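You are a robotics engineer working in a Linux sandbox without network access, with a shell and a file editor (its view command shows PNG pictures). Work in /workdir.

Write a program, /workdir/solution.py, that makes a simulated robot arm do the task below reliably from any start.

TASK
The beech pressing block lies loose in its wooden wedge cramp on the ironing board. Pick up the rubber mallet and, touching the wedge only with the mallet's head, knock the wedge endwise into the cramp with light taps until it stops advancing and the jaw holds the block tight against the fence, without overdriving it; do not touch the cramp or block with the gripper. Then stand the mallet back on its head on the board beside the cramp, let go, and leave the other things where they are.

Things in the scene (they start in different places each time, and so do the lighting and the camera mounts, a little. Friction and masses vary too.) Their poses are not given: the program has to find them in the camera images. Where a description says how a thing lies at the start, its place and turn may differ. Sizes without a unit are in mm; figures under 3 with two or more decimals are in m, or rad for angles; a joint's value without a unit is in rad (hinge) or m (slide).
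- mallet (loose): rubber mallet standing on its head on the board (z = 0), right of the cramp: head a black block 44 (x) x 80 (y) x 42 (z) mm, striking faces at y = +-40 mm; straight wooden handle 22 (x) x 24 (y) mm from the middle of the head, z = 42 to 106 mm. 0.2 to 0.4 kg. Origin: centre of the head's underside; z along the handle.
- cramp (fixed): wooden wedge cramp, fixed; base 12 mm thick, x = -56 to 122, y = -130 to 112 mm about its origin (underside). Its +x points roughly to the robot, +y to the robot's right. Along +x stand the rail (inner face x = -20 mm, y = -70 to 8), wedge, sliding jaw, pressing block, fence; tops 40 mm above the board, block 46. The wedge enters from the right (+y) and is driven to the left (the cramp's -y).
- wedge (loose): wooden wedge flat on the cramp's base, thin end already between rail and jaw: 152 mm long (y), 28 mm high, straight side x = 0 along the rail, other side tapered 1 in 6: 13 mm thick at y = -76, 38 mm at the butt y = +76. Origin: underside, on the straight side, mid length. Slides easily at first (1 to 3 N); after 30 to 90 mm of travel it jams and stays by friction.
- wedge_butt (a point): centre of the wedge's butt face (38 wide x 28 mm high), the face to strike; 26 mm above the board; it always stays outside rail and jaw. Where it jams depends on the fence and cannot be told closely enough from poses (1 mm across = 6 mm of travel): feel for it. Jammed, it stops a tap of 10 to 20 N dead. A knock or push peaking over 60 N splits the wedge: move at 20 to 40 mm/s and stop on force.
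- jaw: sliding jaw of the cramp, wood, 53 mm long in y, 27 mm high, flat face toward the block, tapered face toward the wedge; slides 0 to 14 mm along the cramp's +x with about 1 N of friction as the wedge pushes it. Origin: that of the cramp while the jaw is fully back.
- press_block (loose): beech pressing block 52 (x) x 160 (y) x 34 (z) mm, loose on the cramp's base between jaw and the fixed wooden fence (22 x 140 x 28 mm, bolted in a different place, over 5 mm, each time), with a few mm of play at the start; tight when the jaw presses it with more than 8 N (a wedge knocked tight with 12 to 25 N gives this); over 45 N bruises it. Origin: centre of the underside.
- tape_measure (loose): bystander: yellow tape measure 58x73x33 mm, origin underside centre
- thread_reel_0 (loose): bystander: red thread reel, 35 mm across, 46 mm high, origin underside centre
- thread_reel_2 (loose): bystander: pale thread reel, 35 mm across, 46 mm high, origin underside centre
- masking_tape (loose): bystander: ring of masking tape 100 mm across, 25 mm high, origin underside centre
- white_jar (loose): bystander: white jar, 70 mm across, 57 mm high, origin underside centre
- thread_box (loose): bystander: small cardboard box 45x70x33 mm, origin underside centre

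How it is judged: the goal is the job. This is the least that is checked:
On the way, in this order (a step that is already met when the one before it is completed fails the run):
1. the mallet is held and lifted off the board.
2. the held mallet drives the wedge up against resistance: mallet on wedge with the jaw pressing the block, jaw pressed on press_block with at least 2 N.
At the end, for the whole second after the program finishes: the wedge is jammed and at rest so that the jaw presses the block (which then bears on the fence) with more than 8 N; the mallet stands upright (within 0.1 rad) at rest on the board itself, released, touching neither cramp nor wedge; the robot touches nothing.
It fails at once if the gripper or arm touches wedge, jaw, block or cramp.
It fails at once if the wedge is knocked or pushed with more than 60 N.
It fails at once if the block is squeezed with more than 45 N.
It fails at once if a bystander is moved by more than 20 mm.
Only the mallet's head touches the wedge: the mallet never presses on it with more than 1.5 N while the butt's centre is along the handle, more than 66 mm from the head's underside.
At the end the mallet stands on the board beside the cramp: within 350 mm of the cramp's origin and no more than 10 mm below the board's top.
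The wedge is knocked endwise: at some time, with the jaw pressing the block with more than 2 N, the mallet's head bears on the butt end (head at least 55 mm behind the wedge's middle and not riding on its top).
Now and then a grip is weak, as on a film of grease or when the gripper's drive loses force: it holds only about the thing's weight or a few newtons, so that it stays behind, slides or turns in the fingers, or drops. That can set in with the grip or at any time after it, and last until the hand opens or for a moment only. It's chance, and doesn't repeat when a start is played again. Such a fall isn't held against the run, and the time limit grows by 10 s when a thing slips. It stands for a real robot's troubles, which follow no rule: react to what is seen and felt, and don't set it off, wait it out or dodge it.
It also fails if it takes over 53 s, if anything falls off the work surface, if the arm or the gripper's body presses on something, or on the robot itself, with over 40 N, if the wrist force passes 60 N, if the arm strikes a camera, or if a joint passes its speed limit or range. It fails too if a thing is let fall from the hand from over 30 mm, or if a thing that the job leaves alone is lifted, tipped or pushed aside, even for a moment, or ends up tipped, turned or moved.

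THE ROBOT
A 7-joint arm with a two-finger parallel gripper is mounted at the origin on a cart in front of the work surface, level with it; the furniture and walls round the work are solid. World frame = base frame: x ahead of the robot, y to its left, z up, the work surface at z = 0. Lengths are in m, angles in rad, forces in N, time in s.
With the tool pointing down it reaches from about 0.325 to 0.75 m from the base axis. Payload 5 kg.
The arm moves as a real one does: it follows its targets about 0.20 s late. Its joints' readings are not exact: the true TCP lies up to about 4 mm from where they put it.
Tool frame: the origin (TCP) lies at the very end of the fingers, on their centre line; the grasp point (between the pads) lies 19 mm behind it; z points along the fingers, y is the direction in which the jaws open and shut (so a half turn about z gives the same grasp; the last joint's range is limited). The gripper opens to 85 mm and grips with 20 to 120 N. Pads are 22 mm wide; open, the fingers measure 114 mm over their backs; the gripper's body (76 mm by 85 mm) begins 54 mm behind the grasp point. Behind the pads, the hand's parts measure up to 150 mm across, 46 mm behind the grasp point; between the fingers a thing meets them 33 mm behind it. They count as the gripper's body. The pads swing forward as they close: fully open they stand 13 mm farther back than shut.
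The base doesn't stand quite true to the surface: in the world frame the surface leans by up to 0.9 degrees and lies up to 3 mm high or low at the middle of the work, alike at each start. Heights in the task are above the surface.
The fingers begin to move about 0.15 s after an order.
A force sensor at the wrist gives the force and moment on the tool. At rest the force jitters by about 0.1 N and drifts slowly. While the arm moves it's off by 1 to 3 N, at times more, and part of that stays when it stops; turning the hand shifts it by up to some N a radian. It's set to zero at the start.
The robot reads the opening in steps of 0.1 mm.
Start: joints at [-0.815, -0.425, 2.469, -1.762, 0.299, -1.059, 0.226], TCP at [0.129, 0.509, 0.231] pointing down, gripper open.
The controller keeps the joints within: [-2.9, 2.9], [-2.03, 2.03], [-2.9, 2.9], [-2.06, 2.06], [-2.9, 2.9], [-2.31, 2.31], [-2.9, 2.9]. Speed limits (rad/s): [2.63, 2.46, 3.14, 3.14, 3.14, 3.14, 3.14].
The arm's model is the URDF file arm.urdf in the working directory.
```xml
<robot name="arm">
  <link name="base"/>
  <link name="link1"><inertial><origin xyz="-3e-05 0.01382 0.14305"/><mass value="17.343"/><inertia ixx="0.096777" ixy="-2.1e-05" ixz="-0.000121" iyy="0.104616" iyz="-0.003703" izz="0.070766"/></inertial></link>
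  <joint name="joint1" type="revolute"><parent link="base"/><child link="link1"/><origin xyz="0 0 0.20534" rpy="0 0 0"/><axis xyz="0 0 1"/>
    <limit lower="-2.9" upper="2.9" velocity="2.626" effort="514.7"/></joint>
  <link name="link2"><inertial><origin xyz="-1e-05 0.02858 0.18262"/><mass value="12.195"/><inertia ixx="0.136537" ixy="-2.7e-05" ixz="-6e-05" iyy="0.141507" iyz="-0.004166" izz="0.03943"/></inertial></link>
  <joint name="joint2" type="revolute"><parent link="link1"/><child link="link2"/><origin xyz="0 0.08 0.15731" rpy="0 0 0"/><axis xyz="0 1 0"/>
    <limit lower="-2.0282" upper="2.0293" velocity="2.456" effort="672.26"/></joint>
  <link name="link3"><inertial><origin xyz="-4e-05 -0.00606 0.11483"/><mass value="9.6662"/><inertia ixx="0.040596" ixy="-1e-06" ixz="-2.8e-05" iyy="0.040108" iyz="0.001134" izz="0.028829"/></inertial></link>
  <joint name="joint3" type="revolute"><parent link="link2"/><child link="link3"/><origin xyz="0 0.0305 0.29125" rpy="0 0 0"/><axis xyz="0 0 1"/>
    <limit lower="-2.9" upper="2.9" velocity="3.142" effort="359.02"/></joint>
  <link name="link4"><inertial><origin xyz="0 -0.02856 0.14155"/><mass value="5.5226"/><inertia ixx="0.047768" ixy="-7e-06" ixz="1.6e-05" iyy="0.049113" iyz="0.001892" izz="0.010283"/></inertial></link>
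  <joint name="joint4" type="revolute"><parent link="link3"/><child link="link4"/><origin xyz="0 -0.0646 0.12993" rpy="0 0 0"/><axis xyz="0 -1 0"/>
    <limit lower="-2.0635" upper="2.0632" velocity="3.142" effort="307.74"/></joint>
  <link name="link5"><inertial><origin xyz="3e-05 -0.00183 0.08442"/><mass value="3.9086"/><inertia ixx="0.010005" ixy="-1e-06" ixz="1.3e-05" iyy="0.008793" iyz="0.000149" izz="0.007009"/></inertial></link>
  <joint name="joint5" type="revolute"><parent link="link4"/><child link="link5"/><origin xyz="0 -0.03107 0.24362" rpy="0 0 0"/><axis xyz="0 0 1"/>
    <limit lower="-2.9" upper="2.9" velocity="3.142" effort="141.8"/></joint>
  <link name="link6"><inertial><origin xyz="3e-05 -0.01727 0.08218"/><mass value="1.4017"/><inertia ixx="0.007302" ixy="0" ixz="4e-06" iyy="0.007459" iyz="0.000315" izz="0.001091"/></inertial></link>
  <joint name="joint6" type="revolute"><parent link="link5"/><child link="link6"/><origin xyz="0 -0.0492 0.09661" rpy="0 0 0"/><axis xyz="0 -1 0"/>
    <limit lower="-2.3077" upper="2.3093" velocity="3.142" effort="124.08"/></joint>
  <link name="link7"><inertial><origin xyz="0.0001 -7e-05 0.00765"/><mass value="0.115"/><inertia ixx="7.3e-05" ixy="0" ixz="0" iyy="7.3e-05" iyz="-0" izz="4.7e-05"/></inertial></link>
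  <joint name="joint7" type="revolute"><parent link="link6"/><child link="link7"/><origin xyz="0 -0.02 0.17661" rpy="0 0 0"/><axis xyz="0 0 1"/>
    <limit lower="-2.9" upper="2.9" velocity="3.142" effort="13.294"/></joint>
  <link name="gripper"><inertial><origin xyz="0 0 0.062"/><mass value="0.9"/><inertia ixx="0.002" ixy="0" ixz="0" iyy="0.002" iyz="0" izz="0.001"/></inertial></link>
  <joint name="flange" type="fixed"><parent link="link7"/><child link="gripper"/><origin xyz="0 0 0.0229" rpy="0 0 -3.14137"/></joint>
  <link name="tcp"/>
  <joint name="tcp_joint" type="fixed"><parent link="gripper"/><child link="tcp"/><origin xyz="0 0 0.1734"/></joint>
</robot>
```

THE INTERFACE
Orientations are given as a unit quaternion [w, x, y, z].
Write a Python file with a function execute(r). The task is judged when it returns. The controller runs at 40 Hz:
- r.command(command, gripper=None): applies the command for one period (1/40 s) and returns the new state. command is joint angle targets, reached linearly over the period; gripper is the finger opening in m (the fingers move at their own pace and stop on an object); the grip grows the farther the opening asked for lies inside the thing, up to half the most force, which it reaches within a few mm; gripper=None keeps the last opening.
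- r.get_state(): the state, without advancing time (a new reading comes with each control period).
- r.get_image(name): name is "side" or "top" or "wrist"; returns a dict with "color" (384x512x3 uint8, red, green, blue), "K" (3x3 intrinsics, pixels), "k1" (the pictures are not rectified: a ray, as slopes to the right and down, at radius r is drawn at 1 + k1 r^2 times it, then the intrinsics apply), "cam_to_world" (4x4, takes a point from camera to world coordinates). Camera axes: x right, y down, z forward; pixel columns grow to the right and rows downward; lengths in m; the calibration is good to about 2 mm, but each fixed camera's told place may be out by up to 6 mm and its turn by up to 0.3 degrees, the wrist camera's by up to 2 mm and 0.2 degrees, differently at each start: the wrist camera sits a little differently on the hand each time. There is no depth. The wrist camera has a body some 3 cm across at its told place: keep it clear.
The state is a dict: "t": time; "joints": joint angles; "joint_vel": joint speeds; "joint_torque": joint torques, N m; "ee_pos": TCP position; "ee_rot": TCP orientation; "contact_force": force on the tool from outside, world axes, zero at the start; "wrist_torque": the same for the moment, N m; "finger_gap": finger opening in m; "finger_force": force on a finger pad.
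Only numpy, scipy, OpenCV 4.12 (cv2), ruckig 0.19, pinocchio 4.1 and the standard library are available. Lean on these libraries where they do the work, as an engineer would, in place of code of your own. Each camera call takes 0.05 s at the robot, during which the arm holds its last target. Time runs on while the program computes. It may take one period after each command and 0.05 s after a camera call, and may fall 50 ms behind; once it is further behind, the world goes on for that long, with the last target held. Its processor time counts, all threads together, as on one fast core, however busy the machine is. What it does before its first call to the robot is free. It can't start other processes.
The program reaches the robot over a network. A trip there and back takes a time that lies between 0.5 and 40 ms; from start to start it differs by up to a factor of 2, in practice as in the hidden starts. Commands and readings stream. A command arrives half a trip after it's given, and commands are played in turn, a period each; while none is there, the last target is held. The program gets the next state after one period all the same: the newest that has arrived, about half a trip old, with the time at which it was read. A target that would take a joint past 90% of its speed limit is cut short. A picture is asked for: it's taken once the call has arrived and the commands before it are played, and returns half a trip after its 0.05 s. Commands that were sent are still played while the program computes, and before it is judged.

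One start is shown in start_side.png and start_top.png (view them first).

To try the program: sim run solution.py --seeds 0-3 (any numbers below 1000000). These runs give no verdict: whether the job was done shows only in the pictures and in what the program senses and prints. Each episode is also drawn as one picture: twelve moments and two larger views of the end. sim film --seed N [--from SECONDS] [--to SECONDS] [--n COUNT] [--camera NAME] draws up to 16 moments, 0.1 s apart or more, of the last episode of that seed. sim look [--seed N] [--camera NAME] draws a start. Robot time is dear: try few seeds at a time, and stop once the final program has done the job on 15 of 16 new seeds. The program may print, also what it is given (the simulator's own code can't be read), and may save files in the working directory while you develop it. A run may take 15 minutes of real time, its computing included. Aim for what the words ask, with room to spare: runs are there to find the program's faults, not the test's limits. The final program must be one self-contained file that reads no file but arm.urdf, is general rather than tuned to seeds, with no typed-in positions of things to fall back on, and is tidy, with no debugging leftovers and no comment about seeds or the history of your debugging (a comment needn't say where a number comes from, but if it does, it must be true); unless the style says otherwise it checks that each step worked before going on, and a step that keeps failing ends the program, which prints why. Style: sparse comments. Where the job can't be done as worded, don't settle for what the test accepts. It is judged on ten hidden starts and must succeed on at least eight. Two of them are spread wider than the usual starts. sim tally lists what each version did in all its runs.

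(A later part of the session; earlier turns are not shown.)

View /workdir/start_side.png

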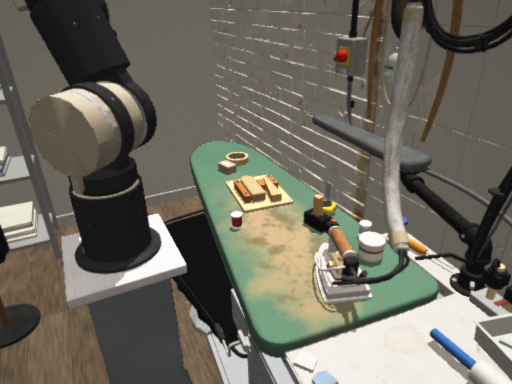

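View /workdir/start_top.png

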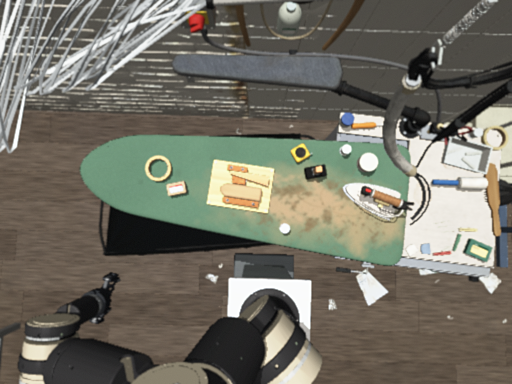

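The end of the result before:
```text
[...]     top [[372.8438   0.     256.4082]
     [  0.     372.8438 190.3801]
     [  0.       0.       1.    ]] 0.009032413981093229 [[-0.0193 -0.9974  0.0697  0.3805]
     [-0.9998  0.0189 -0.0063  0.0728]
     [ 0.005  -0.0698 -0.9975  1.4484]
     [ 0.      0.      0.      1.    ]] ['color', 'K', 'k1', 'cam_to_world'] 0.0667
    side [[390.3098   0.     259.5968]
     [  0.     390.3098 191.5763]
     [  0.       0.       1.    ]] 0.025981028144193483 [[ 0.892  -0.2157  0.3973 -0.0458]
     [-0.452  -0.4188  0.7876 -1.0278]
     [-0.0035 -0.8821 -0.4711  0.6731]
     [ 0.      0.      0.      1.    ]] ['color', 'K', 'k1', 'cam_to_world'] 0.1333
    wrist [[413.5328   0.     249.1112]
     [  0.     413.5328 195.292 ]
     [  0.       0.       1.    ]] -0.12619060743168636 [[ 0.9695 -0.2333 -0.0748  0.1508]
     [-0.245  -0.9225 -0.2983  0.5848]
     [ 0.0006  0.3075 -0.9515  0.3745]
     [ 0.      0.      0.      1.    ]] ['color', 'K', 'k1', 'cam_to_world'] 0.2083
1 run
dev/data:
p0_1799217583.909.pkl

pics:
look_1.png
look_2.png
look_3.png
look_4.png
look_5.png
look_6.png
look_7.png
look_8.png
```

```bash
cd /workdir; cat > dev/k.py <<'E'
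import numpy as np, pickle, glob, pinocchio as pin
np.set_printoptions(precision=4,suppress=True)
d=pickle.load(open(glob.glob('dev/data/p0*')[0],'rb'))
m=pin.buildModelFromUrdf('arm.urdf');D=m.createData();f=m.getFrameId('tcp')
pin.framesForwardKinematics(m,D,d['s']['joints']);T=D.oMf[f].homogeneous;print(T)
for i in range(1,8): print(i,D.oMi[i].translation)
print(np.linalg.inv(T)@d['wrist']['cam_to_world'])
c=d['top']
def bp(c,u,v,z):
    K=c['K'];x=np.array([(u-K[0,2])/K[0,0],(v-K[1,2])/K[1,1],1]);T=c['cam_to_world'];r=T[:3,:3]@x
    return T[:3,3]+r*(z-T[2,3])/r[2]
def ray(c,u,v):
    K=c['K'];x=np.array([(u-K[0,2])/K[0,0],(v-K[1,2])/K[1,1],1]);T=c['cam_to_world'];r=T[:3,:3]@x
    return T[:3,3],r/np.linalg.norm(r)
def tri(a,b):
    o1,r1=ray(d['top'],*a);o2,r2=ray(d['side'],*b)
    s=np.linalg.lstsq(np.c_[r1,-r2],o2-o1,rcond=None)[0]
    return o1+s[0]*r1,o2+s[1]*r2
for n,p in dict(cramp=(243,191),mallet=(315,177),tip=(78,178),iron=(343,183),b1=(405,137),b2=(400,257),b3=(200,137),b4=(200,229)).items(): print(n,bp(c,*p,0))
print('sleeve tip',tri((165,65),(311,117)))
print('sleeve end',tri((335,68),(424,162)))
print('hose low',tri((410,162),(393,245)))
print('hose top',tri((408,73),(410,12)))
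print('iron',tri((368,189),(329,229)))
E
python3 dev/k.py
```

```text
[[ 0.2452  0.9695  0.0002  0.1287]
 [ 0.9695 -0.2452 -0.0005  0.5089]
 [-0.0004  0.0003 -1.      0.2311]
 [ 0.      0.      0.      1.    ]]
1 [0.     0.     0.2053]
2 [0.0582 0.0548 0.3627]
3 [-0.0019  0.1632  0.628 ]
4 [0.0232 0.2103 0.7629]
5 [0.0576 0.4264 0.6514]
6 [0.1087 0.5095 0.604 ]
7 [0.1287 0.509  0.4274]
[[ 0.0003 -0.9517 -0.3072  0.0789]
 [ 1.      0.0002  0.0004  0.0029]
 [-0.0003 -0.3072  0.9517 -0.1434]
 [ 0.      0.      0.      1.    ]]
cramp [0.4802 0.1159 0.    ]
mallet [ 0.5297 -0.1663  0.    ]
tip [0.5432 0.7573 0.    ]
iron [ 0.5041 -0.2749  0.    ]
b1 [ 0.6814 -0.526   0.    ]
b2 [ 0.2139 -0.4846  0.    ]
b3 [0.6962 0.2813 0.    ]
b4 [0.3363 0.2844 0.    ]
sleeve tip (array([0.9286, 0.3837, 0.144 ]), array([0.9263, 0.385 , 0.1434]))
sleeve end (array([ 0.9032, -0.2242,  0.1535]), array([ 0.9318, -0.249 ,  0.1707]))
hose low (array([ 0.5649, -0.4895,  0.1216]), array([ 0.5749, -0.4966,  0.126 ]))
hose top (array([ 0.7058, -0.2897,  0.6057]), array([ 0.7147, -0.2983,  0.6129]))
iron (array([ 0.4717, -0.3395,  0.1049]), array([ 0.4953, -0.3535,  0.1108]))
```

```bash
cd /workdir; cat > dev/k2.py <<'E'
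import numpy as np, pickle, glob, cv2
d=pickle.load(open(glob.glob('dev/data/p0*')[0],'rb'))
c=d['top']
def proj(c,P):
    T=c['cam_to_world'];p=(P-T[:3,3])@T[:3,:3];x=p[...,:2]/p[...,2:];x=x*(1+c['k1']*(x**2).sum(-1,keepdims=True));K=c['K']
    return x*[K[0,0],K[1,1]]+K[:2,2]
X,Y=np.meshgrid(np.arange(.8,.2,-.002),np.arange(.6,-.55,-.002),indexing='ij')
uv=proj(c,np.stack([X,Y,X*0+.02],-1)).astype('f4')
out=[]
for i in range(1,7):
    im=cv2.imread(f'pics/look_{i}.png'); out.append(cv2.remap(im,uv,None,cv2.INTER_CUBIC))
cv2.imwrite('/tmp/a.png',np.vstack([np.hstack(out[i:i+2]) for i in (0,2,4)]))
a=np.hstack([d['top']['color'],d['side']['color']])[...,::-1]
cv2.imwrite('/tmp/b.png',cv2.resize(a[:300,300:],None,fx=2.2,fy=2.2))
E
python3 dev/k2.py
```

View /tmp/a.png

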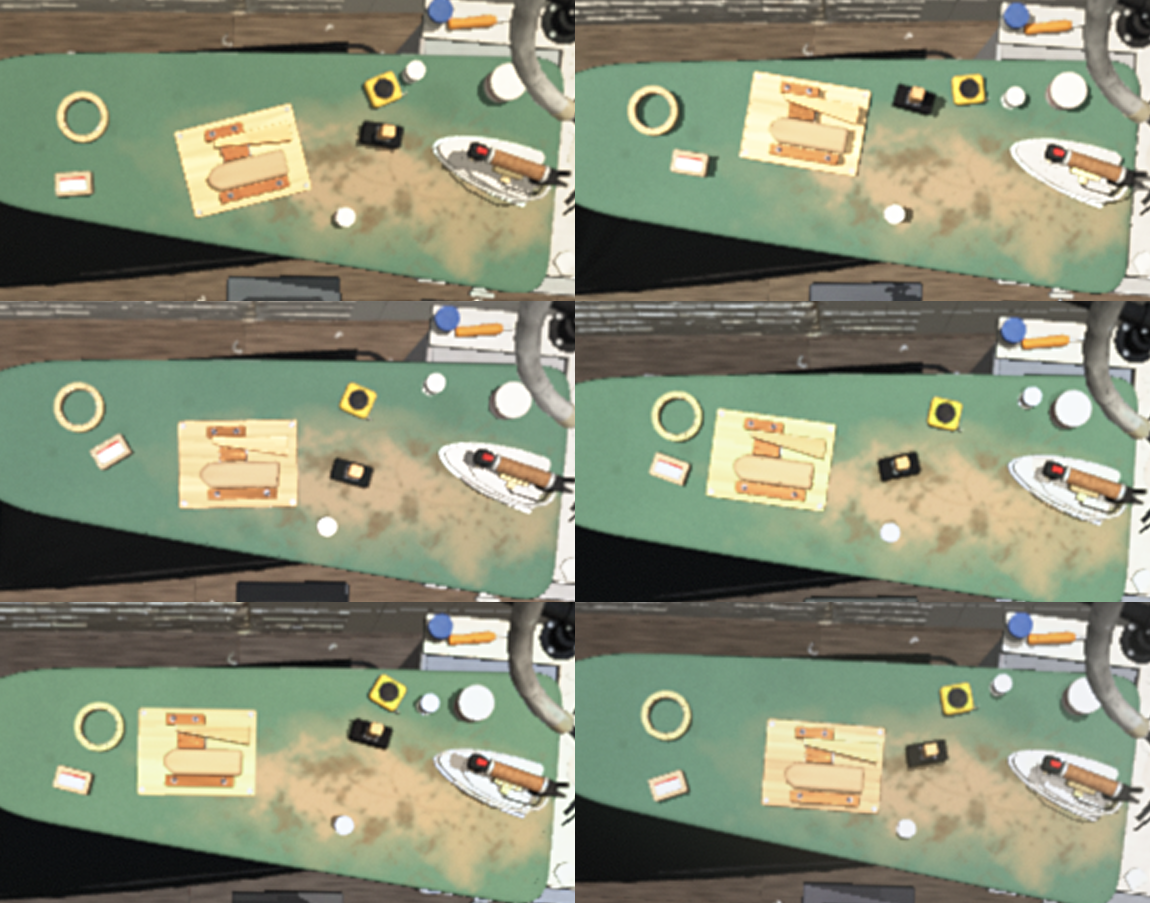

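```bash
cd /workdir; cat > dev/base.py <<'E'
import cv2
import numpy as np
import pinocchio as pin
from scipy.spatial.transform import Rotation

DT = 0.025
Q_MAX = np.array([2.9, 2.03, 2.9, 2.06, 2.9, 2.31, 2.9])
DOWN = np.diag([1.0, -1.0, -1.0, 1.0])

def pose(p=(0, 0, 0), yaw=0.0):
    T = np.eye(4)
    T[:3, :3] = Rotation.from_rotvec([0, 0, yaw]).as_matrix()
    T[:3, 3] = p
    return T

def apply(T, P):
    return np.asarray(P) @ T[:3, :3].T + T[:3, 3]

class View:
    def __init__(self, shot):
        self.rgb, self.K, self.k1, self.T = shot["color"], shot["K"], shot["k1"], shot["cam_to_world"]
    def project(self, P):
        p = (P - self.T[:3, 3]) @ self.T[:3, :3]
        x = p[..., :2] / p[..., 2:]
        x = x * (1 + self.k1 * (x * x).sum(-1, keepdims=True))
        return x * self.K[[0, 1], [0, 1]] + self.K[:2, 2]
    def sample(self, P):
        return cv2.remap(self.rgb, self.project(P).astype(np.float32), None, cv2.INTER_LINEAR)

class Arm:
    def __init__(self, r):
        self.model = pin.buildModelFromUrdf("arm.urdf")
        self.data = self.model.createData()
        self.tcp = self.model.getFrameId("tcp")
        self.r = r
        self.state = r.get_state()
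        self.q = np.array(self.state["joints"])
        self.target = self.fk(self.q)
        self.log=[]
    def fk(self, q):
        pin.framesForwardKinematics(self.model, self.data, np.asarray(q))
        return self.data.oMf[self.tcp].homogeneous.copy()
    def ik(self, T, q):
        for _ in range(20):
            now = self.fk(q)
            err = np.r_[T[:3, 3] - now[:3, 3], pin.log3(T[:3, :3] @ now[:3, :3].T)]
            if np.abs(err).max() < 1e-6:
                break
            J = pin.computeFrameJacobian(self.model, self.data, q, self.tcp, pin.LOCAL_WORLD_ALIGNED)
            W = np.clip((Q_MAX - np.abs(q)) / 0.6, 0.02, 1.0)
            q = q + W * (J.T @ np.linalg.solve((J * W) @ J.T + 1e-6 * np.eye(6), err))
        return q
    def step(self, T=None, grip=None):
        if T is not None:
            self.q, self.target = self.ik(T, self.q), T
        self.state = self.r.command(self.q, gripper=grip)
        self.log.append((self.target.copy(),self.q.copy(),dict(self.state)))
    def hold(self, t, grip=None):
        for _ in range(int(round(t/DT))): self.step(grip=grip)
    def move(self, T, v=0.4, w=1.2):
        A = self.target
        d = T[:3,3]-A[:3,3]; rot = pin.log3(T[:3,:3]@A[:3,:3].T)
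        L=np.linalg.norm(d)
        dur=max(1.875*L/v,1.875*np.linalg.norm(rot)/w,np.sqrt(5.8*L/1.2),0.2)
        n=int(np.ceil(dur/DT))
        for i in range(1,n+1):
            u=i/n; s=u**3*(10-15*u+6*u*u)
            M=np.eye(4); M[:3,:3]=pin.exp3(rot*s)@A[:3,:3]; M[:3,3]=A[:3,3]+d*s
            self.step(M)

def crude(view):
    X,Y=np.meshgrid(np.arange(.8,.2,-.002),np.arange(.6,-.55,-.002),indexing='ij')
    im=view.sample(np.stack([X,Y,X*0+.02],-1)).astype(float)
    R,G,B=im.transpose(2,0,1)
    green=((G>R*1.12)&(G>B*1.05)&(G>50)).astype('u1')
    n,l,st,_=cv2.connectedComponentsWithStats(green); k=1+st[1:,4].argmax()
    hull=cv2.fillConvexPoly(np.zeros_like(green),cv2.convexHull(cv2.findNonZero((l==k).astype('u1'))),1)
    hull=cv2.erode(hull,np.ones((7,7)))>0
    org=hull&(R>1.4*G)&(R>140)&(Y>-0.1)
    c=np.array([np.median(X[org]),np.median(Y[org])])
    dark=(hull&(im.max(-1)<60)&(Y>-0.28)&(Y<c[1])).astype('u1')
    dark=cv2.morphologyEx(dark,cv2.MORPH_CLOSE,np.ones((3,3)))
    n,l,st,_=cv2.connectedComponentsWithStats(dark); k=1+st[1:,4].argmax()
    return c,np.array([X[l==k].mean(),Y[l==k].mean()])
E
cat > dev/p1_tail.py <<'E'

def execute(r):
    import pickle,time
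    np.set_printoptions(precision=4,suppress=True)
    a=Arm(r); d={'top':r.get_image('top'),'side':r.get_image('side'),'w':[]}
    c,m=crude(View(d['top'])); print(c,m)
    for p in ([c[0]+.07,c[1],.22],[c[0]+.07,c[1]-.08,.14],[m[0]+.03,m[1],.22],[m[0],m[1],.14]):
        a.move(pose(p)@DOWN); a.hold(.5)
        d['w'].append((r.get_image('wrist'),a.state)); print(a.state['t'],a.q,a.state['contact_force'],a.state['ee_pos']-p)
    d['side2']=r.get_image('side');d['top2']=r.get_image('top')
    d['log']=a.log
    pickle.dump(d,open(f'/workdir/dev/data/p1_{time.time():.3f}.pkl','wb'))
E
cat dev/base.py dev/p1_tail.py > dev/p1.py
cat > dev/t.py <<'E'
import sys;sys.path.insert(0,'dev')
from base import *
import pickle,glob
np.set_printoptions(precision=3,suppress=True)
d=pickle.load(open(glob.glob('dev/data/p0*')[0],'rb'))
for i in range(1,7):
    t=dict(d['top']);t['color']=cv2.imread(f'pics/look_{i}.png')[...,::-1].copy();print(crude(View(t)))
class F:
    def get_state(s): return d['s']
    def command(s,q,gripper=None): return d['s']
a=Arm(F())
for p,y in (([.55,.1,.22],0),([.55,-.2,.2],0),([.4,-.25,.06],.5),([.68,-.25,.06],-.5),([.38,0,.08],0),([.65,.2,.08],0)):
    n=len(a.log);a.move(pose(p,y)@DOWN);Q=np.array([l[1] for l in a.log[n:]]);a.fk(a.q);print(a.q,len(Q)*DT,np.abs(np.diff(Q,axis=0)).max()/DT,a.data.oMi[4].translation,a.data.oMi[5].translation)
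E
python3 dev/t.py
```

```text
(array([0.442, 0.124]), array([ 0.527, -0.154]))
(array([0.575, 0.146]), array([ 0.598, -0.078]))
(array([0.424, 0.136]), array([ 0.456, -0.098]))
(array([0.52 , 0.222]), array([ 0.466, -0.045]))
(array([0.452, 0.218]), array([ 0.536, -0.135]))
(array([0.488, 0.132]), array([ 0.502, -0.133]))
[-2.009 -0.588  2.4   -1.632  0.435 -1.094  0.27 ] 2.7750000000000004 1.35420339594714 [0.227 0.111 0.737] [0.449 0.144 0.637]
[-2.631 -0.656  2.49  -1.549  0.432 -1.085 -0.246] 1.425 0.880190461723096 [ 0.276 -0.031  0.72 ] [ 0.484 -0.112  0.618]
[-2.775 -0.657  2.668 -2.06   0.561 -0.551 -1.01 ] 1.0250000000000001 1.3262755541212634 [ 0.279 -0.073  0.714] [ 0.39  -0.165  0.515]
[-2.877 -1.213  2.452 -0.964  0.706 -1.165  0.159] 1.5750000000000002 1.3100962824604268 [ 0.409 -0.055  0.549] [ 0.619 -0.155  0.471]
[-1.902 -0.821  2.156 -2.277  1.173 -0.723 -0.62 ] 1.85 1.628083125819637 [0.226 0.209 0.689] [0.368 0.093 0.525]
[-2.184 -1.029  2.586 -1.211  0.549 -1.047  0.351] 1.6 2.162147092824343 [0.333 0.186 0.609] [0.548 0.236 0.501]
```

```bash
cd /workdir; cat > dev/t.py <<'E'
import sys;sys.path.insert(0,'dev')
from base import *
import pickle,glob
np.set_printoptions(precision=3,suppress=True)
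d=pickle.load(open(glob.glob('dev/data/p0*')[0],'rb'))
class F:
    def get_state(s): return d['s']
    def command(s,q,gripper=None): return d['s']
a=Arm(F())
a.move(pose([.55,0,.2])@DOWN)
def ikfix(T,q,q3):
    q=q.copy();q[2]=q3
    for _ in range(100):
        now=a.fk(q);err = np.r_[T[:3, 3] - now[:3, 3], pin.log3(T[:3, :3] @ now[:3, :3].T)]
        J = pin.computeFrameJacobian(a.model, a.data, q, a.tcp, pin.LOCAL_WORLD_ALIGNED);J[:,2]=0
        q=q+.5*J.T@np.linalg.solve(J@J.T+1e-5*np.eye(6),err)
    return q,np.abs(err).max()
for p in ([.36,0,.06],[.40,0,.06],[.4,-.25,.06],[.68,-.25,.06],[.68,-.25,.22],[.5,0,.08]):
    print(p)
    for q3 in (2.8,2.6,2.4,2.2,2.0,1.8):
        q,e=ikfix(pose(p)@DOWN,a.q,q3);print('  ',q,round(e,4),a.data.oMi[4].translation)
E
python3 dev/t.py
```

```text
[0.36, 0, 0.06]
   [-2.05  -0.432  2.8   -2.474  0.506 -0.293  0.291] 0.0 [0.224 0.06  0.754]
   [-1.98  -0.534  2.6   -2.415  0.817 -0.368 -0.099] 0.0 [0.226 0.104 0.742]
   [-1.938 -0.673  2.4   -2.366  1.089 -0.495 -0.453] 0.0 [0.229 0.156 0.719]
   [-1.915 -0.861  2.2   -2.333  1.31  -0.687 -0.743] 0.0 [0.236 0.219 0.677]
   [-1.916 -1.106  2.    -2.313  1.474 -0.955 -0.954] 0.0 [0.248 0.283 0.604]
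   [-1.14   0.501  1.8   -2.703 -0.782 -0.726  1.329] 0.0 [ 0.221 -0.182  0.702]
[0.4, 0, 0.06]
   [-2.148 -0.49   2.8   -2.333  0.443 -0.376  0.273] 0.0 [0.241 0.057 0.744]
   [-2.06  -0.586  2.6   -2.288  0.734 -0.44  -0.068] 0.0 [0.243 0.103 0.732]
   [-2.002 -0.72   2.4   -2.245  1.004 -0.556 -0.392] 0.0 [0.246 0.156 0.708]
   [-1.968 -0.899  2.2   -2.214  1.234 -0.735 -0.664] 0.0 [0.252 0.217 0.666]
   [-1.96  -1.128  2.    -2.193  1.414 -0.982 -0.866] 0.0 [0.262 0.276 0.596]
   [-16.191   4.385   1.8     2.086  32.8    23.209  39.23 ] 0.0 [ 0.313 -0.305  0.287]
[0.4, -0.25, 0.06]
   [-2.844 -0.603  2.8   -2.077  0.391 -0.522 -0.33 ] 0.0 [ 0.261 -0.099  0.722]
   [-2.744 -0.691  2.6   -2.049  0.65  -0.574 -0.604] 0.0 [ 0.288 -0.059  0.708]
   [-2.671 -0.816  2.4   -2.017  0.905 -0.676 -0.872] 0.0 [ 0.318 -0.016  0.683]
   [-2.626 -0.979  2.2   -1.989  1.136 -0.833 -1.105] 0.0 [0.352 0.029 0.641]
   [-2.608 -1.179  2.    -1.968  1.334 -1.045 -1.284] 0.0 [0.386 0.068 0.578]
   [-2.62  -1.403  1.8   -1.951  1.496 -1.297 -1.4  ] 0.0 [0.413 0.093 0.495]
[0.68, -0.25, 0.06]
   [-2.972 -1.095  2.8   -0.984  0.339 -1.111 -0.147] 0.0 [ 0.388 -0.107  0.575]
   [-2.911 -1.157  2.6   -0.976  0.548 -1.133 -0.261] 0.0 [ 0.4   -0.076  0.563]
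   [-2.868 -1.235  2.4   -0.96   0.761 -1.18  -0.368] 0.0 [ 0.412 -0.049  0.543]
   [-2.843 -1.324  2.2   -0.939  0.973 -1.249 -0.46 ] 0.0 [ 0.422 -0.026  0.516]
   [-2.838 -1.419  2.    -0.914  1.179 -1.335 -0.531] 0.0 [ 0.43  -0.009  0.484]
   [-2.852 -1.512  1.8   -0.888  1.379 -1.431 -0.578] 0.0 [ 0.435 -0.001  0.45 ]
[0.68, -0.25, 0.22]
   [-2.993 -0.949  2.8   -0.775  0.278 -1.45  -0.09 ] 0.0 [ 0.352 -0.121  0.625]
   [-2.943 -0.998  2.6   -0.774  0.451 -1.455 -0.172] 0.0 [ 0.362 -0.096  0.619]
   [-2.908 -1.063  2.4   -0.76   0.634 -1.479 -0.253] 0.0 [ 0.374 -0.074  0.606]
   [-2.893 -1.138  2.2   -0.737  0.826 -1.522 -0.326] 0.0 [ 0.386 -0.055  0.587]
   [-2.898 -1.219  2.    -0.704  1.023 -1.581 -0.386] 0.0 [ 0.397 -0.043  0.563]
   [-2.923 -1.297  1.8   -0.664  1.224 -1.649 -0.427] 0.0 [ 0.406 -0.038  0.537]
[0.5, 0, 0.08]
   [-2.325 -0.597  2.8   -1.974  0.328 -0.624  0.26 ] 0.0 [0.275 0.042 0.723]
   [-2.22  -0.677  2.6   -1.955  0.555 -0.66   0.028] 0.0 [0.276 0.089 0.712]
   [-2.142 -0.795  2.4   -1.927  0.795 -0.741 -0.216] 0.0 [0.279 0.142 0.689]
   [-2.094 -0.95   2.2   -1.898  1.027 -0.876 -0.441] 0.0 [0.285 0.196 0.65 ]
   [-2.076 -1.139  2.    -1.873  1.236 -1.064 -0.624] 0.0 [0.293 0.247 0.592]
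   [-2.088 -1.349  1.8   -1.852  1.415 -1.293 -0.751] 0.0 [0.305 0.283 0.517]
```

```bash
cd /workdir; cat >> dev/t.py <<'E'
print('other branch')
for p in ([.36,0,.06],[.39,0,.06],[.42,-.1,.06],[.68,-.25,.06],[.68,-.25,.22],[.55,.1,.22]):
    print(p)
    for q3 in (-.8,-.4,0,.4,.8):
        q,e=ikfix(pose(p)@DOWN,np.array([0,.5,0,-1.7,0,-.9,0]),q3);print('  ',q,round(e,4),a.data.oMi[4].translation)
q1,e=ikfix(pose([.55,.1,.22])@DOWN,np.array([0,.5,0,-1.7,0,-.9,0]),0);q0=d['s']['joints']
for s in np.linspace(0,1,11):
    T=a.fk(q0+(q1-q0)*s);print(T[:3,3],T[:3,2],a.data.oMi[4].translation,a.data.oMi[6].translation)
E
python3 dev/t.py | sed -n '/other/,$p'; for s in $(seq 7 30); do sim look --seed $s --camera top; done >/dev/null; ls pics | wc -l
```

```text
other branch
[0.36, 0, 0.06]
   [ 0.621  0.927 -0.8   -1.843  0.929 -0.798 -0.685] 0.0 [0.213 0.233 0.653]
   [ 0.434  0.663 -0.4   -1.985  0.453 -0.58  -0.274] 0.0 [0.196 0.147 0.71 ]
   [ 0.152  0.49   0.    -2.17  -0.    -0.482  0.151] 0.0 [0.189 0.075 0.734]
   [-0.177  0.389  0.4   -2.347 -0.341 -0.457  0.505] 0.0 [0.189 0.018 0.743]
   [-0.497  0.343  0.8   -2.492 -0.561 -0.47   0.784] 0.0 [ 0.194 -0.031  0.744]
[0.39, 0, 0.06]
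   [ 0.595  0.962 -0.8   -1.755  0.91  -0.841 -0.646] 0.0 [0.228 0.233 0.641]
   [ 0.415  0.704 -0.4   -1.896  0.442 -0.63  -0.263] 0.0 [0.211 0.149 0.7  ]
   [ 0.14   0.531  0.    -2.077  0.    -0.533  0.14 ] 0.0 [0.205 0.075 0.726]
   [-0.182  0.431  0.4   -2.254 -0.339 -0.511  0.483] 0.0 [0.205 0.014 0.735]
   [-0.502  0.39   0.8   -2.401 -0.568 -0.532  0.761] 0.0 [ 0.21  -0.04   0.735]
[0.42, -0.1, 0.06]
   [ 0.323  1.013 -0.8   -1.628  0.888 -0.902 -0.828] 0.0 [0.295 0.168 0.625]
   [ 0.154  0.762 -0.4   -1.766  0.43  -0.701 -0.48 ] 0.0 [0.262 0.092 0.685]
   [-0.107  0.59   0.    -1.945 -0.    -0.606 -0.108] 0.0 [0.238 0.02  0.713]
   [-0.42   0.492  0.4   -2.122 -0.339 -0.587  0.222] 0.0 [ 0.223 -0.044  0.722]
   [-0.735  0.459  0.8   -2.272 -0.579 -0.62   0.499] 0.0 [ 0.213 -0.104  0.72 ]
[0.68, -0.25, 0.06]
   [-0.196  1.45  -0.8   -0.379  0.803 -1.427 -0.467] 0.0 [ 0.417 -0.016  0.46 ]
   [-0.207  1.333 -0.4   -0.466  0.396 -1.378 -0.386] 0.0 [ 0.405 -0.033  0.486]
   [-0.277  1.199  0.    -0.617 -0.    -1.325 -0.277] 0.0 [ 0.39  -0.063  0.516]
   [-0.426  1.084  0.4   -0.82  -0.366 -1.291 -0.125] 0.0 [ 0.371 -0.112  0.537]
   [-0.63   1.038  0.8   -1.024 -0.692 -1.32   0.054] 0.0 [ 0.351 -0.175  0.537]
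[0.68, -0.25, 0.22]
   [-0.294  1.332 -0.8   -0.069  0.789 -1.76  -0.345] 0.0 [ 0.4   -0.053  0.507]
   [-0.272  1.277 -0.4   -0.086  0.391 -1.786 -0.306] 0.0 [ 0.395 -0.057  0.509]
   [-0.277  1.181  0.    -0.183 -0.    -1.778 -0.277] 0.0 [ 0.387 -0.062  0.523]
   [-0.366  1.031  0.4   -0.433 -0.344 -1.706 -0.2  ] 0.0 [ 0.368 -0.086  0.557]
   [-0.545  0.931  0.8   -0.696 -0.617 -1.671 -0.065] 0.0 [ 0.346 -0.134  0.577]
[0.55, 0.1, 0.22]
   [ 0.589  0.947 -0.8   -1.062  0.638 -1.359 -0.107] 0.0 [0.225 0.229 0.646]
   [ 0.478  0.751 -0.4   -1.18   0.283 -1.263  0.09 ] 0.0 [0.215 0.169 0.688]
   [ 0.277  0.598  0.    -1.326  0.    -1.217  0.277] 0.0 [0.216 0.109 0.711]
   [ 0.016  0.498  0.4   -1.48  -0.201 -1.204  0.444] 0.0 [0.222 0.054 0.721]
   [-0.27   0.45   0.8   -1.623 -0.34  -1.213  0.601] 0.0 [0.234 0.003 0.722]
[0.129 0.509 0.231] [ 0. -0. -1.] [0.023 0.21  0.763] [0.109 0.509 0.604]
[0.177 0.538 0.306] [ 0.02   0.158 -0.987] [0.032 0.169 0.778] [0.15  0.481 0.674]
[0.232 0.544 0.37 ] [ 0.035  0.287 -0.957] [0.048 0.132 0.787] [0.2   0.441 0.728]
[0.293 0.53  0.415] [ 0.047  0.382 -0.923] [0.069 0.1   0.788] [0.256 0.394 0.761]
[0.356 0.499 0.435] [ 0.058  0.441 -0.896] [0.092 0.076 0.785] [0.317 0.344 0.772]
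[0.417 0.456 0.428] [ 0.067  0.462 -0.885] [0.117 0.06  0.777] [0.376 0.295 0.763]
[0.47  0.402 0.398] [ 0.071  0.445 -0.893] [0.142 0.053 0.766] [0.43  0.249 0.736]
[0.511 0.339 0.351] [ 0.065  0.39  -0.918] [0.166 0.055 0.754] [0.475 0.209 0.699]
[0.537 0.266 0.298] [ 0.05   0.297 -0.954] [0.186 0.065 0.74 ] [0.509 0.173 0.658]
[0.549 0.186 0.25 ] [ 0.027  0.166 -0.986] [0.203 0.083 0.726] [0.531 0.142 0.621]
[0.55 0.1  0.22] [-0. -0. -1.] [0.216 0.109 0.711] [0.545 0.119 0.593]
32
```

```bash
cd /workdir; python3 - <<'E'
import re
s=open('dev/base.py').read()
a=s.index('    def ik(');b=s.index('    def step(')
s=s[:a]+'''    def ik(self, T, q):
        q = q.copy()
        q[2] = np.clip(3.5 * (np.hypot(*T[:2, 3]) - 0.52), -0.7, 0.8)
        for _ in range(30):
            now = self.fk(q)
            err = np.r_[T[:3, 3] - now[:3, 3], pin.log3(T[:3, :3] @ now[:3, :3].T)]
            if np.abs(err).max() < 1e-6:
                break
            J = pin.computeFrameJacobian(self.model, self.data, q, self.tcp, pin.LOCAL_WORLD_ALIGNED)
            J[:, 2] = 0
            q += J.T @ np.linalg.solve(J @ J.T + 1e-5 * np.eye(6), err)
        return q
    def swing(self,T,dur=2.4):
        q0=self.q.copy(); q1=self.ik(T,np.array([np.arctan2(T[1,3],T[0,3]),.6,0,-1.4,0,-1.1,0]))
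        n=int(dur/DT)
        for i in range(1,n+1):
            u=i/n; s=u**3*(10-15*u+6*u*u); self.q=q0+(q1-q0)*s; self.step()
        self.target=T
'''+s[b:]
open('dev/base.py','w').write(s)
s=open('dev/p1_tail.py').read()
s=s.replace("    for p in (","    a.swing(pose([c[0]+.07,c[1],.22])@DOWN)\n    for p in (")
open('dev/p1_tail.py','w').write(s)
E
cat dev/base.py dev/p1_tail.py > dev/p1.py
cat > dev/t.py <<'E'
import sys;sys.path.insert(0,'dev')
from base import *
import pickle,glob
np.set_printoptions(precision=3,suppress=True)
d=pickle.load(open(glob.glob('dev/data/p0*')[0],'rb'))
out=[]
for i in list(range(9,33)):
    t=dict(d['top']);t['color']=cv2.imread(f'pics/look_{i}.png')[...,::-1].copy();print(i-2,*crude(View(t)))
    X,Y=np.meshgrid(np.arange(.76,.26,-.003),np.arange(.55,-.5,-.003),indexing='ij')
    out.append(View(t).sample(np.stack([X,Y,X*0+.02],-1))[...,::-1])
cv2.imwrite('/tmp/a.png',np.vstack([np.hstack(out[i:i+4]) for i in range(0,24,4)]))
E
python3 dev/t.py
```

View /tmp/a.png

```text
7 [0.452 0.154] [ 0.568 -0.138]
8 [0.514 0.14 ] [ 0.475 -0.107]
9 [0.502 0.109] [ 0.448 -0.094]
10 [0.51  0.196] [ 0.505 -0.014]
11 [0.462 0.156] [ 0.511 -0.187]
12 [0.444 0.218] [ 0.466 -0.038]
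13 [0.564 0.122] [ 0.509 -0.178]
14 [0.438 0.164] [ 0.466 -0.17 ]
15 [0.45  0.216] [ 0.497 -0.149]
16 [0.549 0.118] [ 0.524 -0.115]
17 [0.486 0.124] [ 0.521 -0.085]
18 [0.498 0.204] [ 0.503 -0.141]
19 [0.458 0.142] [ 0.523 -0.124]
20 [0.492 0.122] [ 0.514 -0.122]
21 [0.53  0.148] [ 0.512 -0.102]
22 [0.474 0.168] [ 0.527 -0.097]
23 [0.44  0.204] [ 0.498 -0.041]
24 [0.456 0.118] [ 0.435 -0.156]
25 [0.49  0.076] [ 0.502 -0.153]
26 [0.492 0.17 ] [ 0.499 -0.03 ]
27 [0.468 0.198] [ 0.548 -0.07 ]
28 [0.522 0.174] [ 0.494 -0.099]
29 [0.462 0.138] [ 0.558 -0.076]
30 [0.44  0.086] [ 0.508 -0.119]
```

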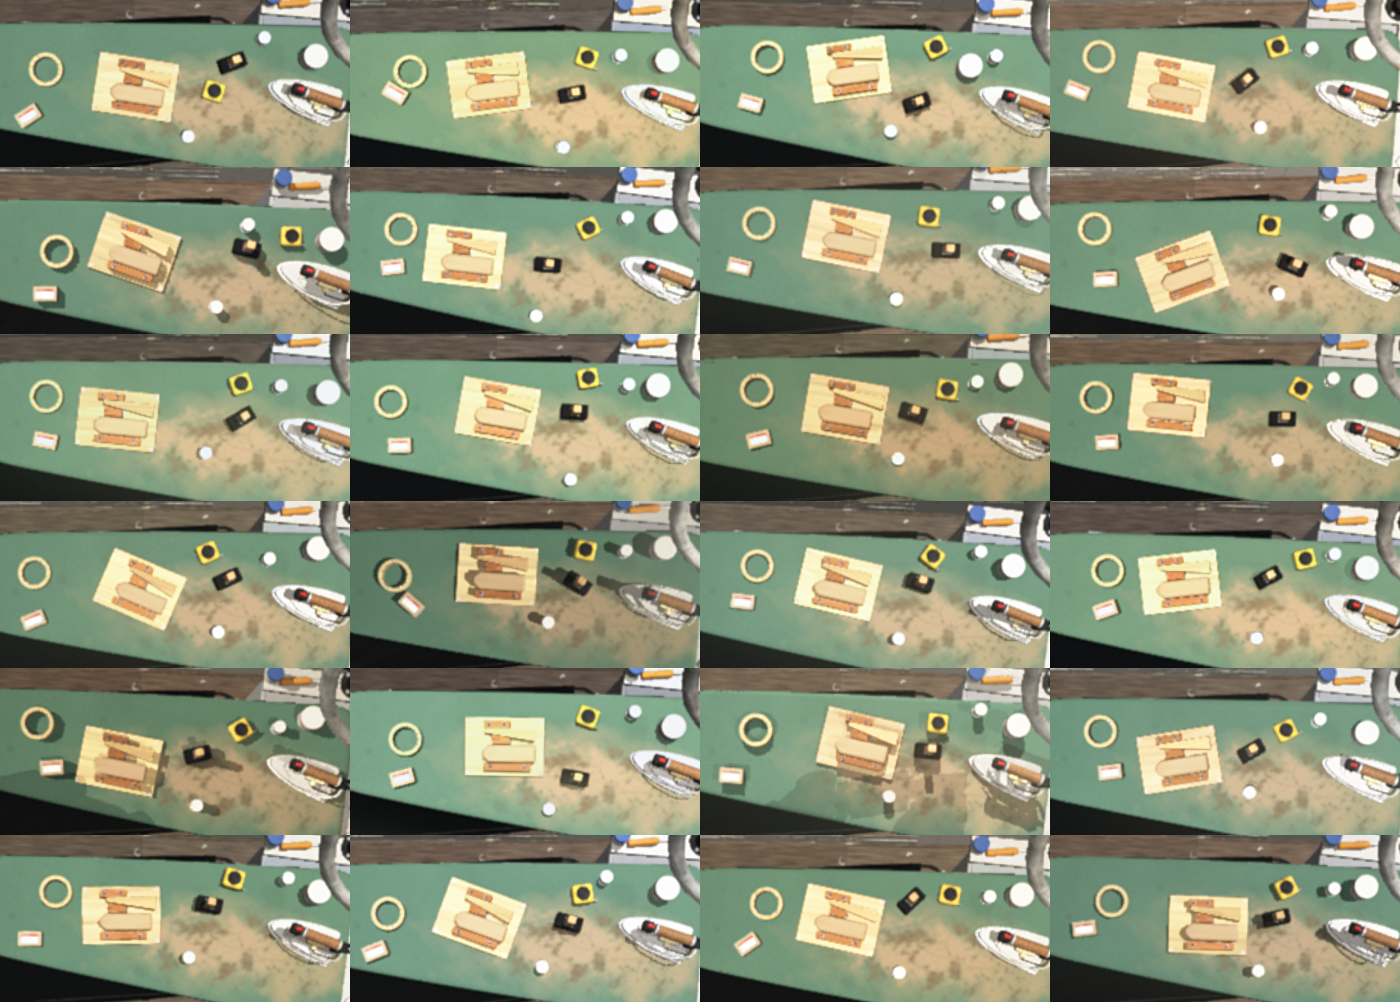

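```bash
cd /workdir; sim run dev/p1.py --seeds 7,20,25 || for s in 7 20 25; do sim run dev/p1.py --seeds $s; done; python3 - <<'E'
import pickle,glob,cv2,numpy as np
for k,f in enumerate(sorted(glob.glob('dev/data/p1*'))):
    d=pickle.load(open(f,'rb'))
    ims=[w[0]['color'] for w in d['w']]+[d['side2']['color'],d['top2']['color']]
    cv2.imwrite(f'/tmp/w{k}.png',np.vstack([np.hstack(ims[:3]),np.hstack(ims[3:])])[...,::-1])
E
```

```text
seed 7: stopped at 0.86 s: the arm or the gripper's body pressed on something with over 40 N (arm forearm on ceiling_chain_c5) (0.86 s)
  peaks (forces smoothed over 0.04 s; joint_speed as a share of its limit): {'wrist_N': 1.38, 'joint_speed': 0.27}
  printed:
    [0.462 0.134] [ 0.5797 -0.1565]
seed 20: stopped at 0.79 s: the arm or the gripper's body pressed on something with over 40 N (arm forearm on ceiling_chain_c5) (0.79 s)
  peaks (forces smoothed over 0.04 s; joint_speed as a share of its limit): {'wrist_N': 0.86, 'joint_speed': 0.21}
  printed:
    [0.509 0.106] [ 0.5325 -0.1445]
seed 25: stopped at 0.79 s: the arm or the gripper's body pressed on something with over 40 N (arm forearm on ceiling_chain_c5) (0.79 s)
  peaks (forces smoothed over 0.04 s; joint_speed as a share of its limit): {'wrist_N': 0.9, 'joint_speed': 0.22}
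  printed:
    [0.498 0.066] [ 0.5213 -0.1686]
seed 7 drawn, picture: /workdir/pics/film_4_7.png
seed 20 drawn, picture: /workdir/pics/film_4_20.png
seed 25 drawn, picture: /workdir/pics/film_4_25.png
3 run
```

View /workdir/pics/film_4_20.png

```bash
cd /workdir; python3 -c "
import cv2,numpy as np
a=cv2.imread('pics/look_1.png');b=cv2.imread('pics/look_8.png')
cv2.imwrite('/tmp/a.png',cv2.resize(a,None,fx=3,fy=3,interpolation=cv2.INTER_CUBIC))
cv2.imwrite('/tmp/b.png',cv2.resize(b,None,fx=3,fy=3,interpolation=cv2.INTER_CUBIC))
"
```

View /tmp/a.png

View /tmp/b.png

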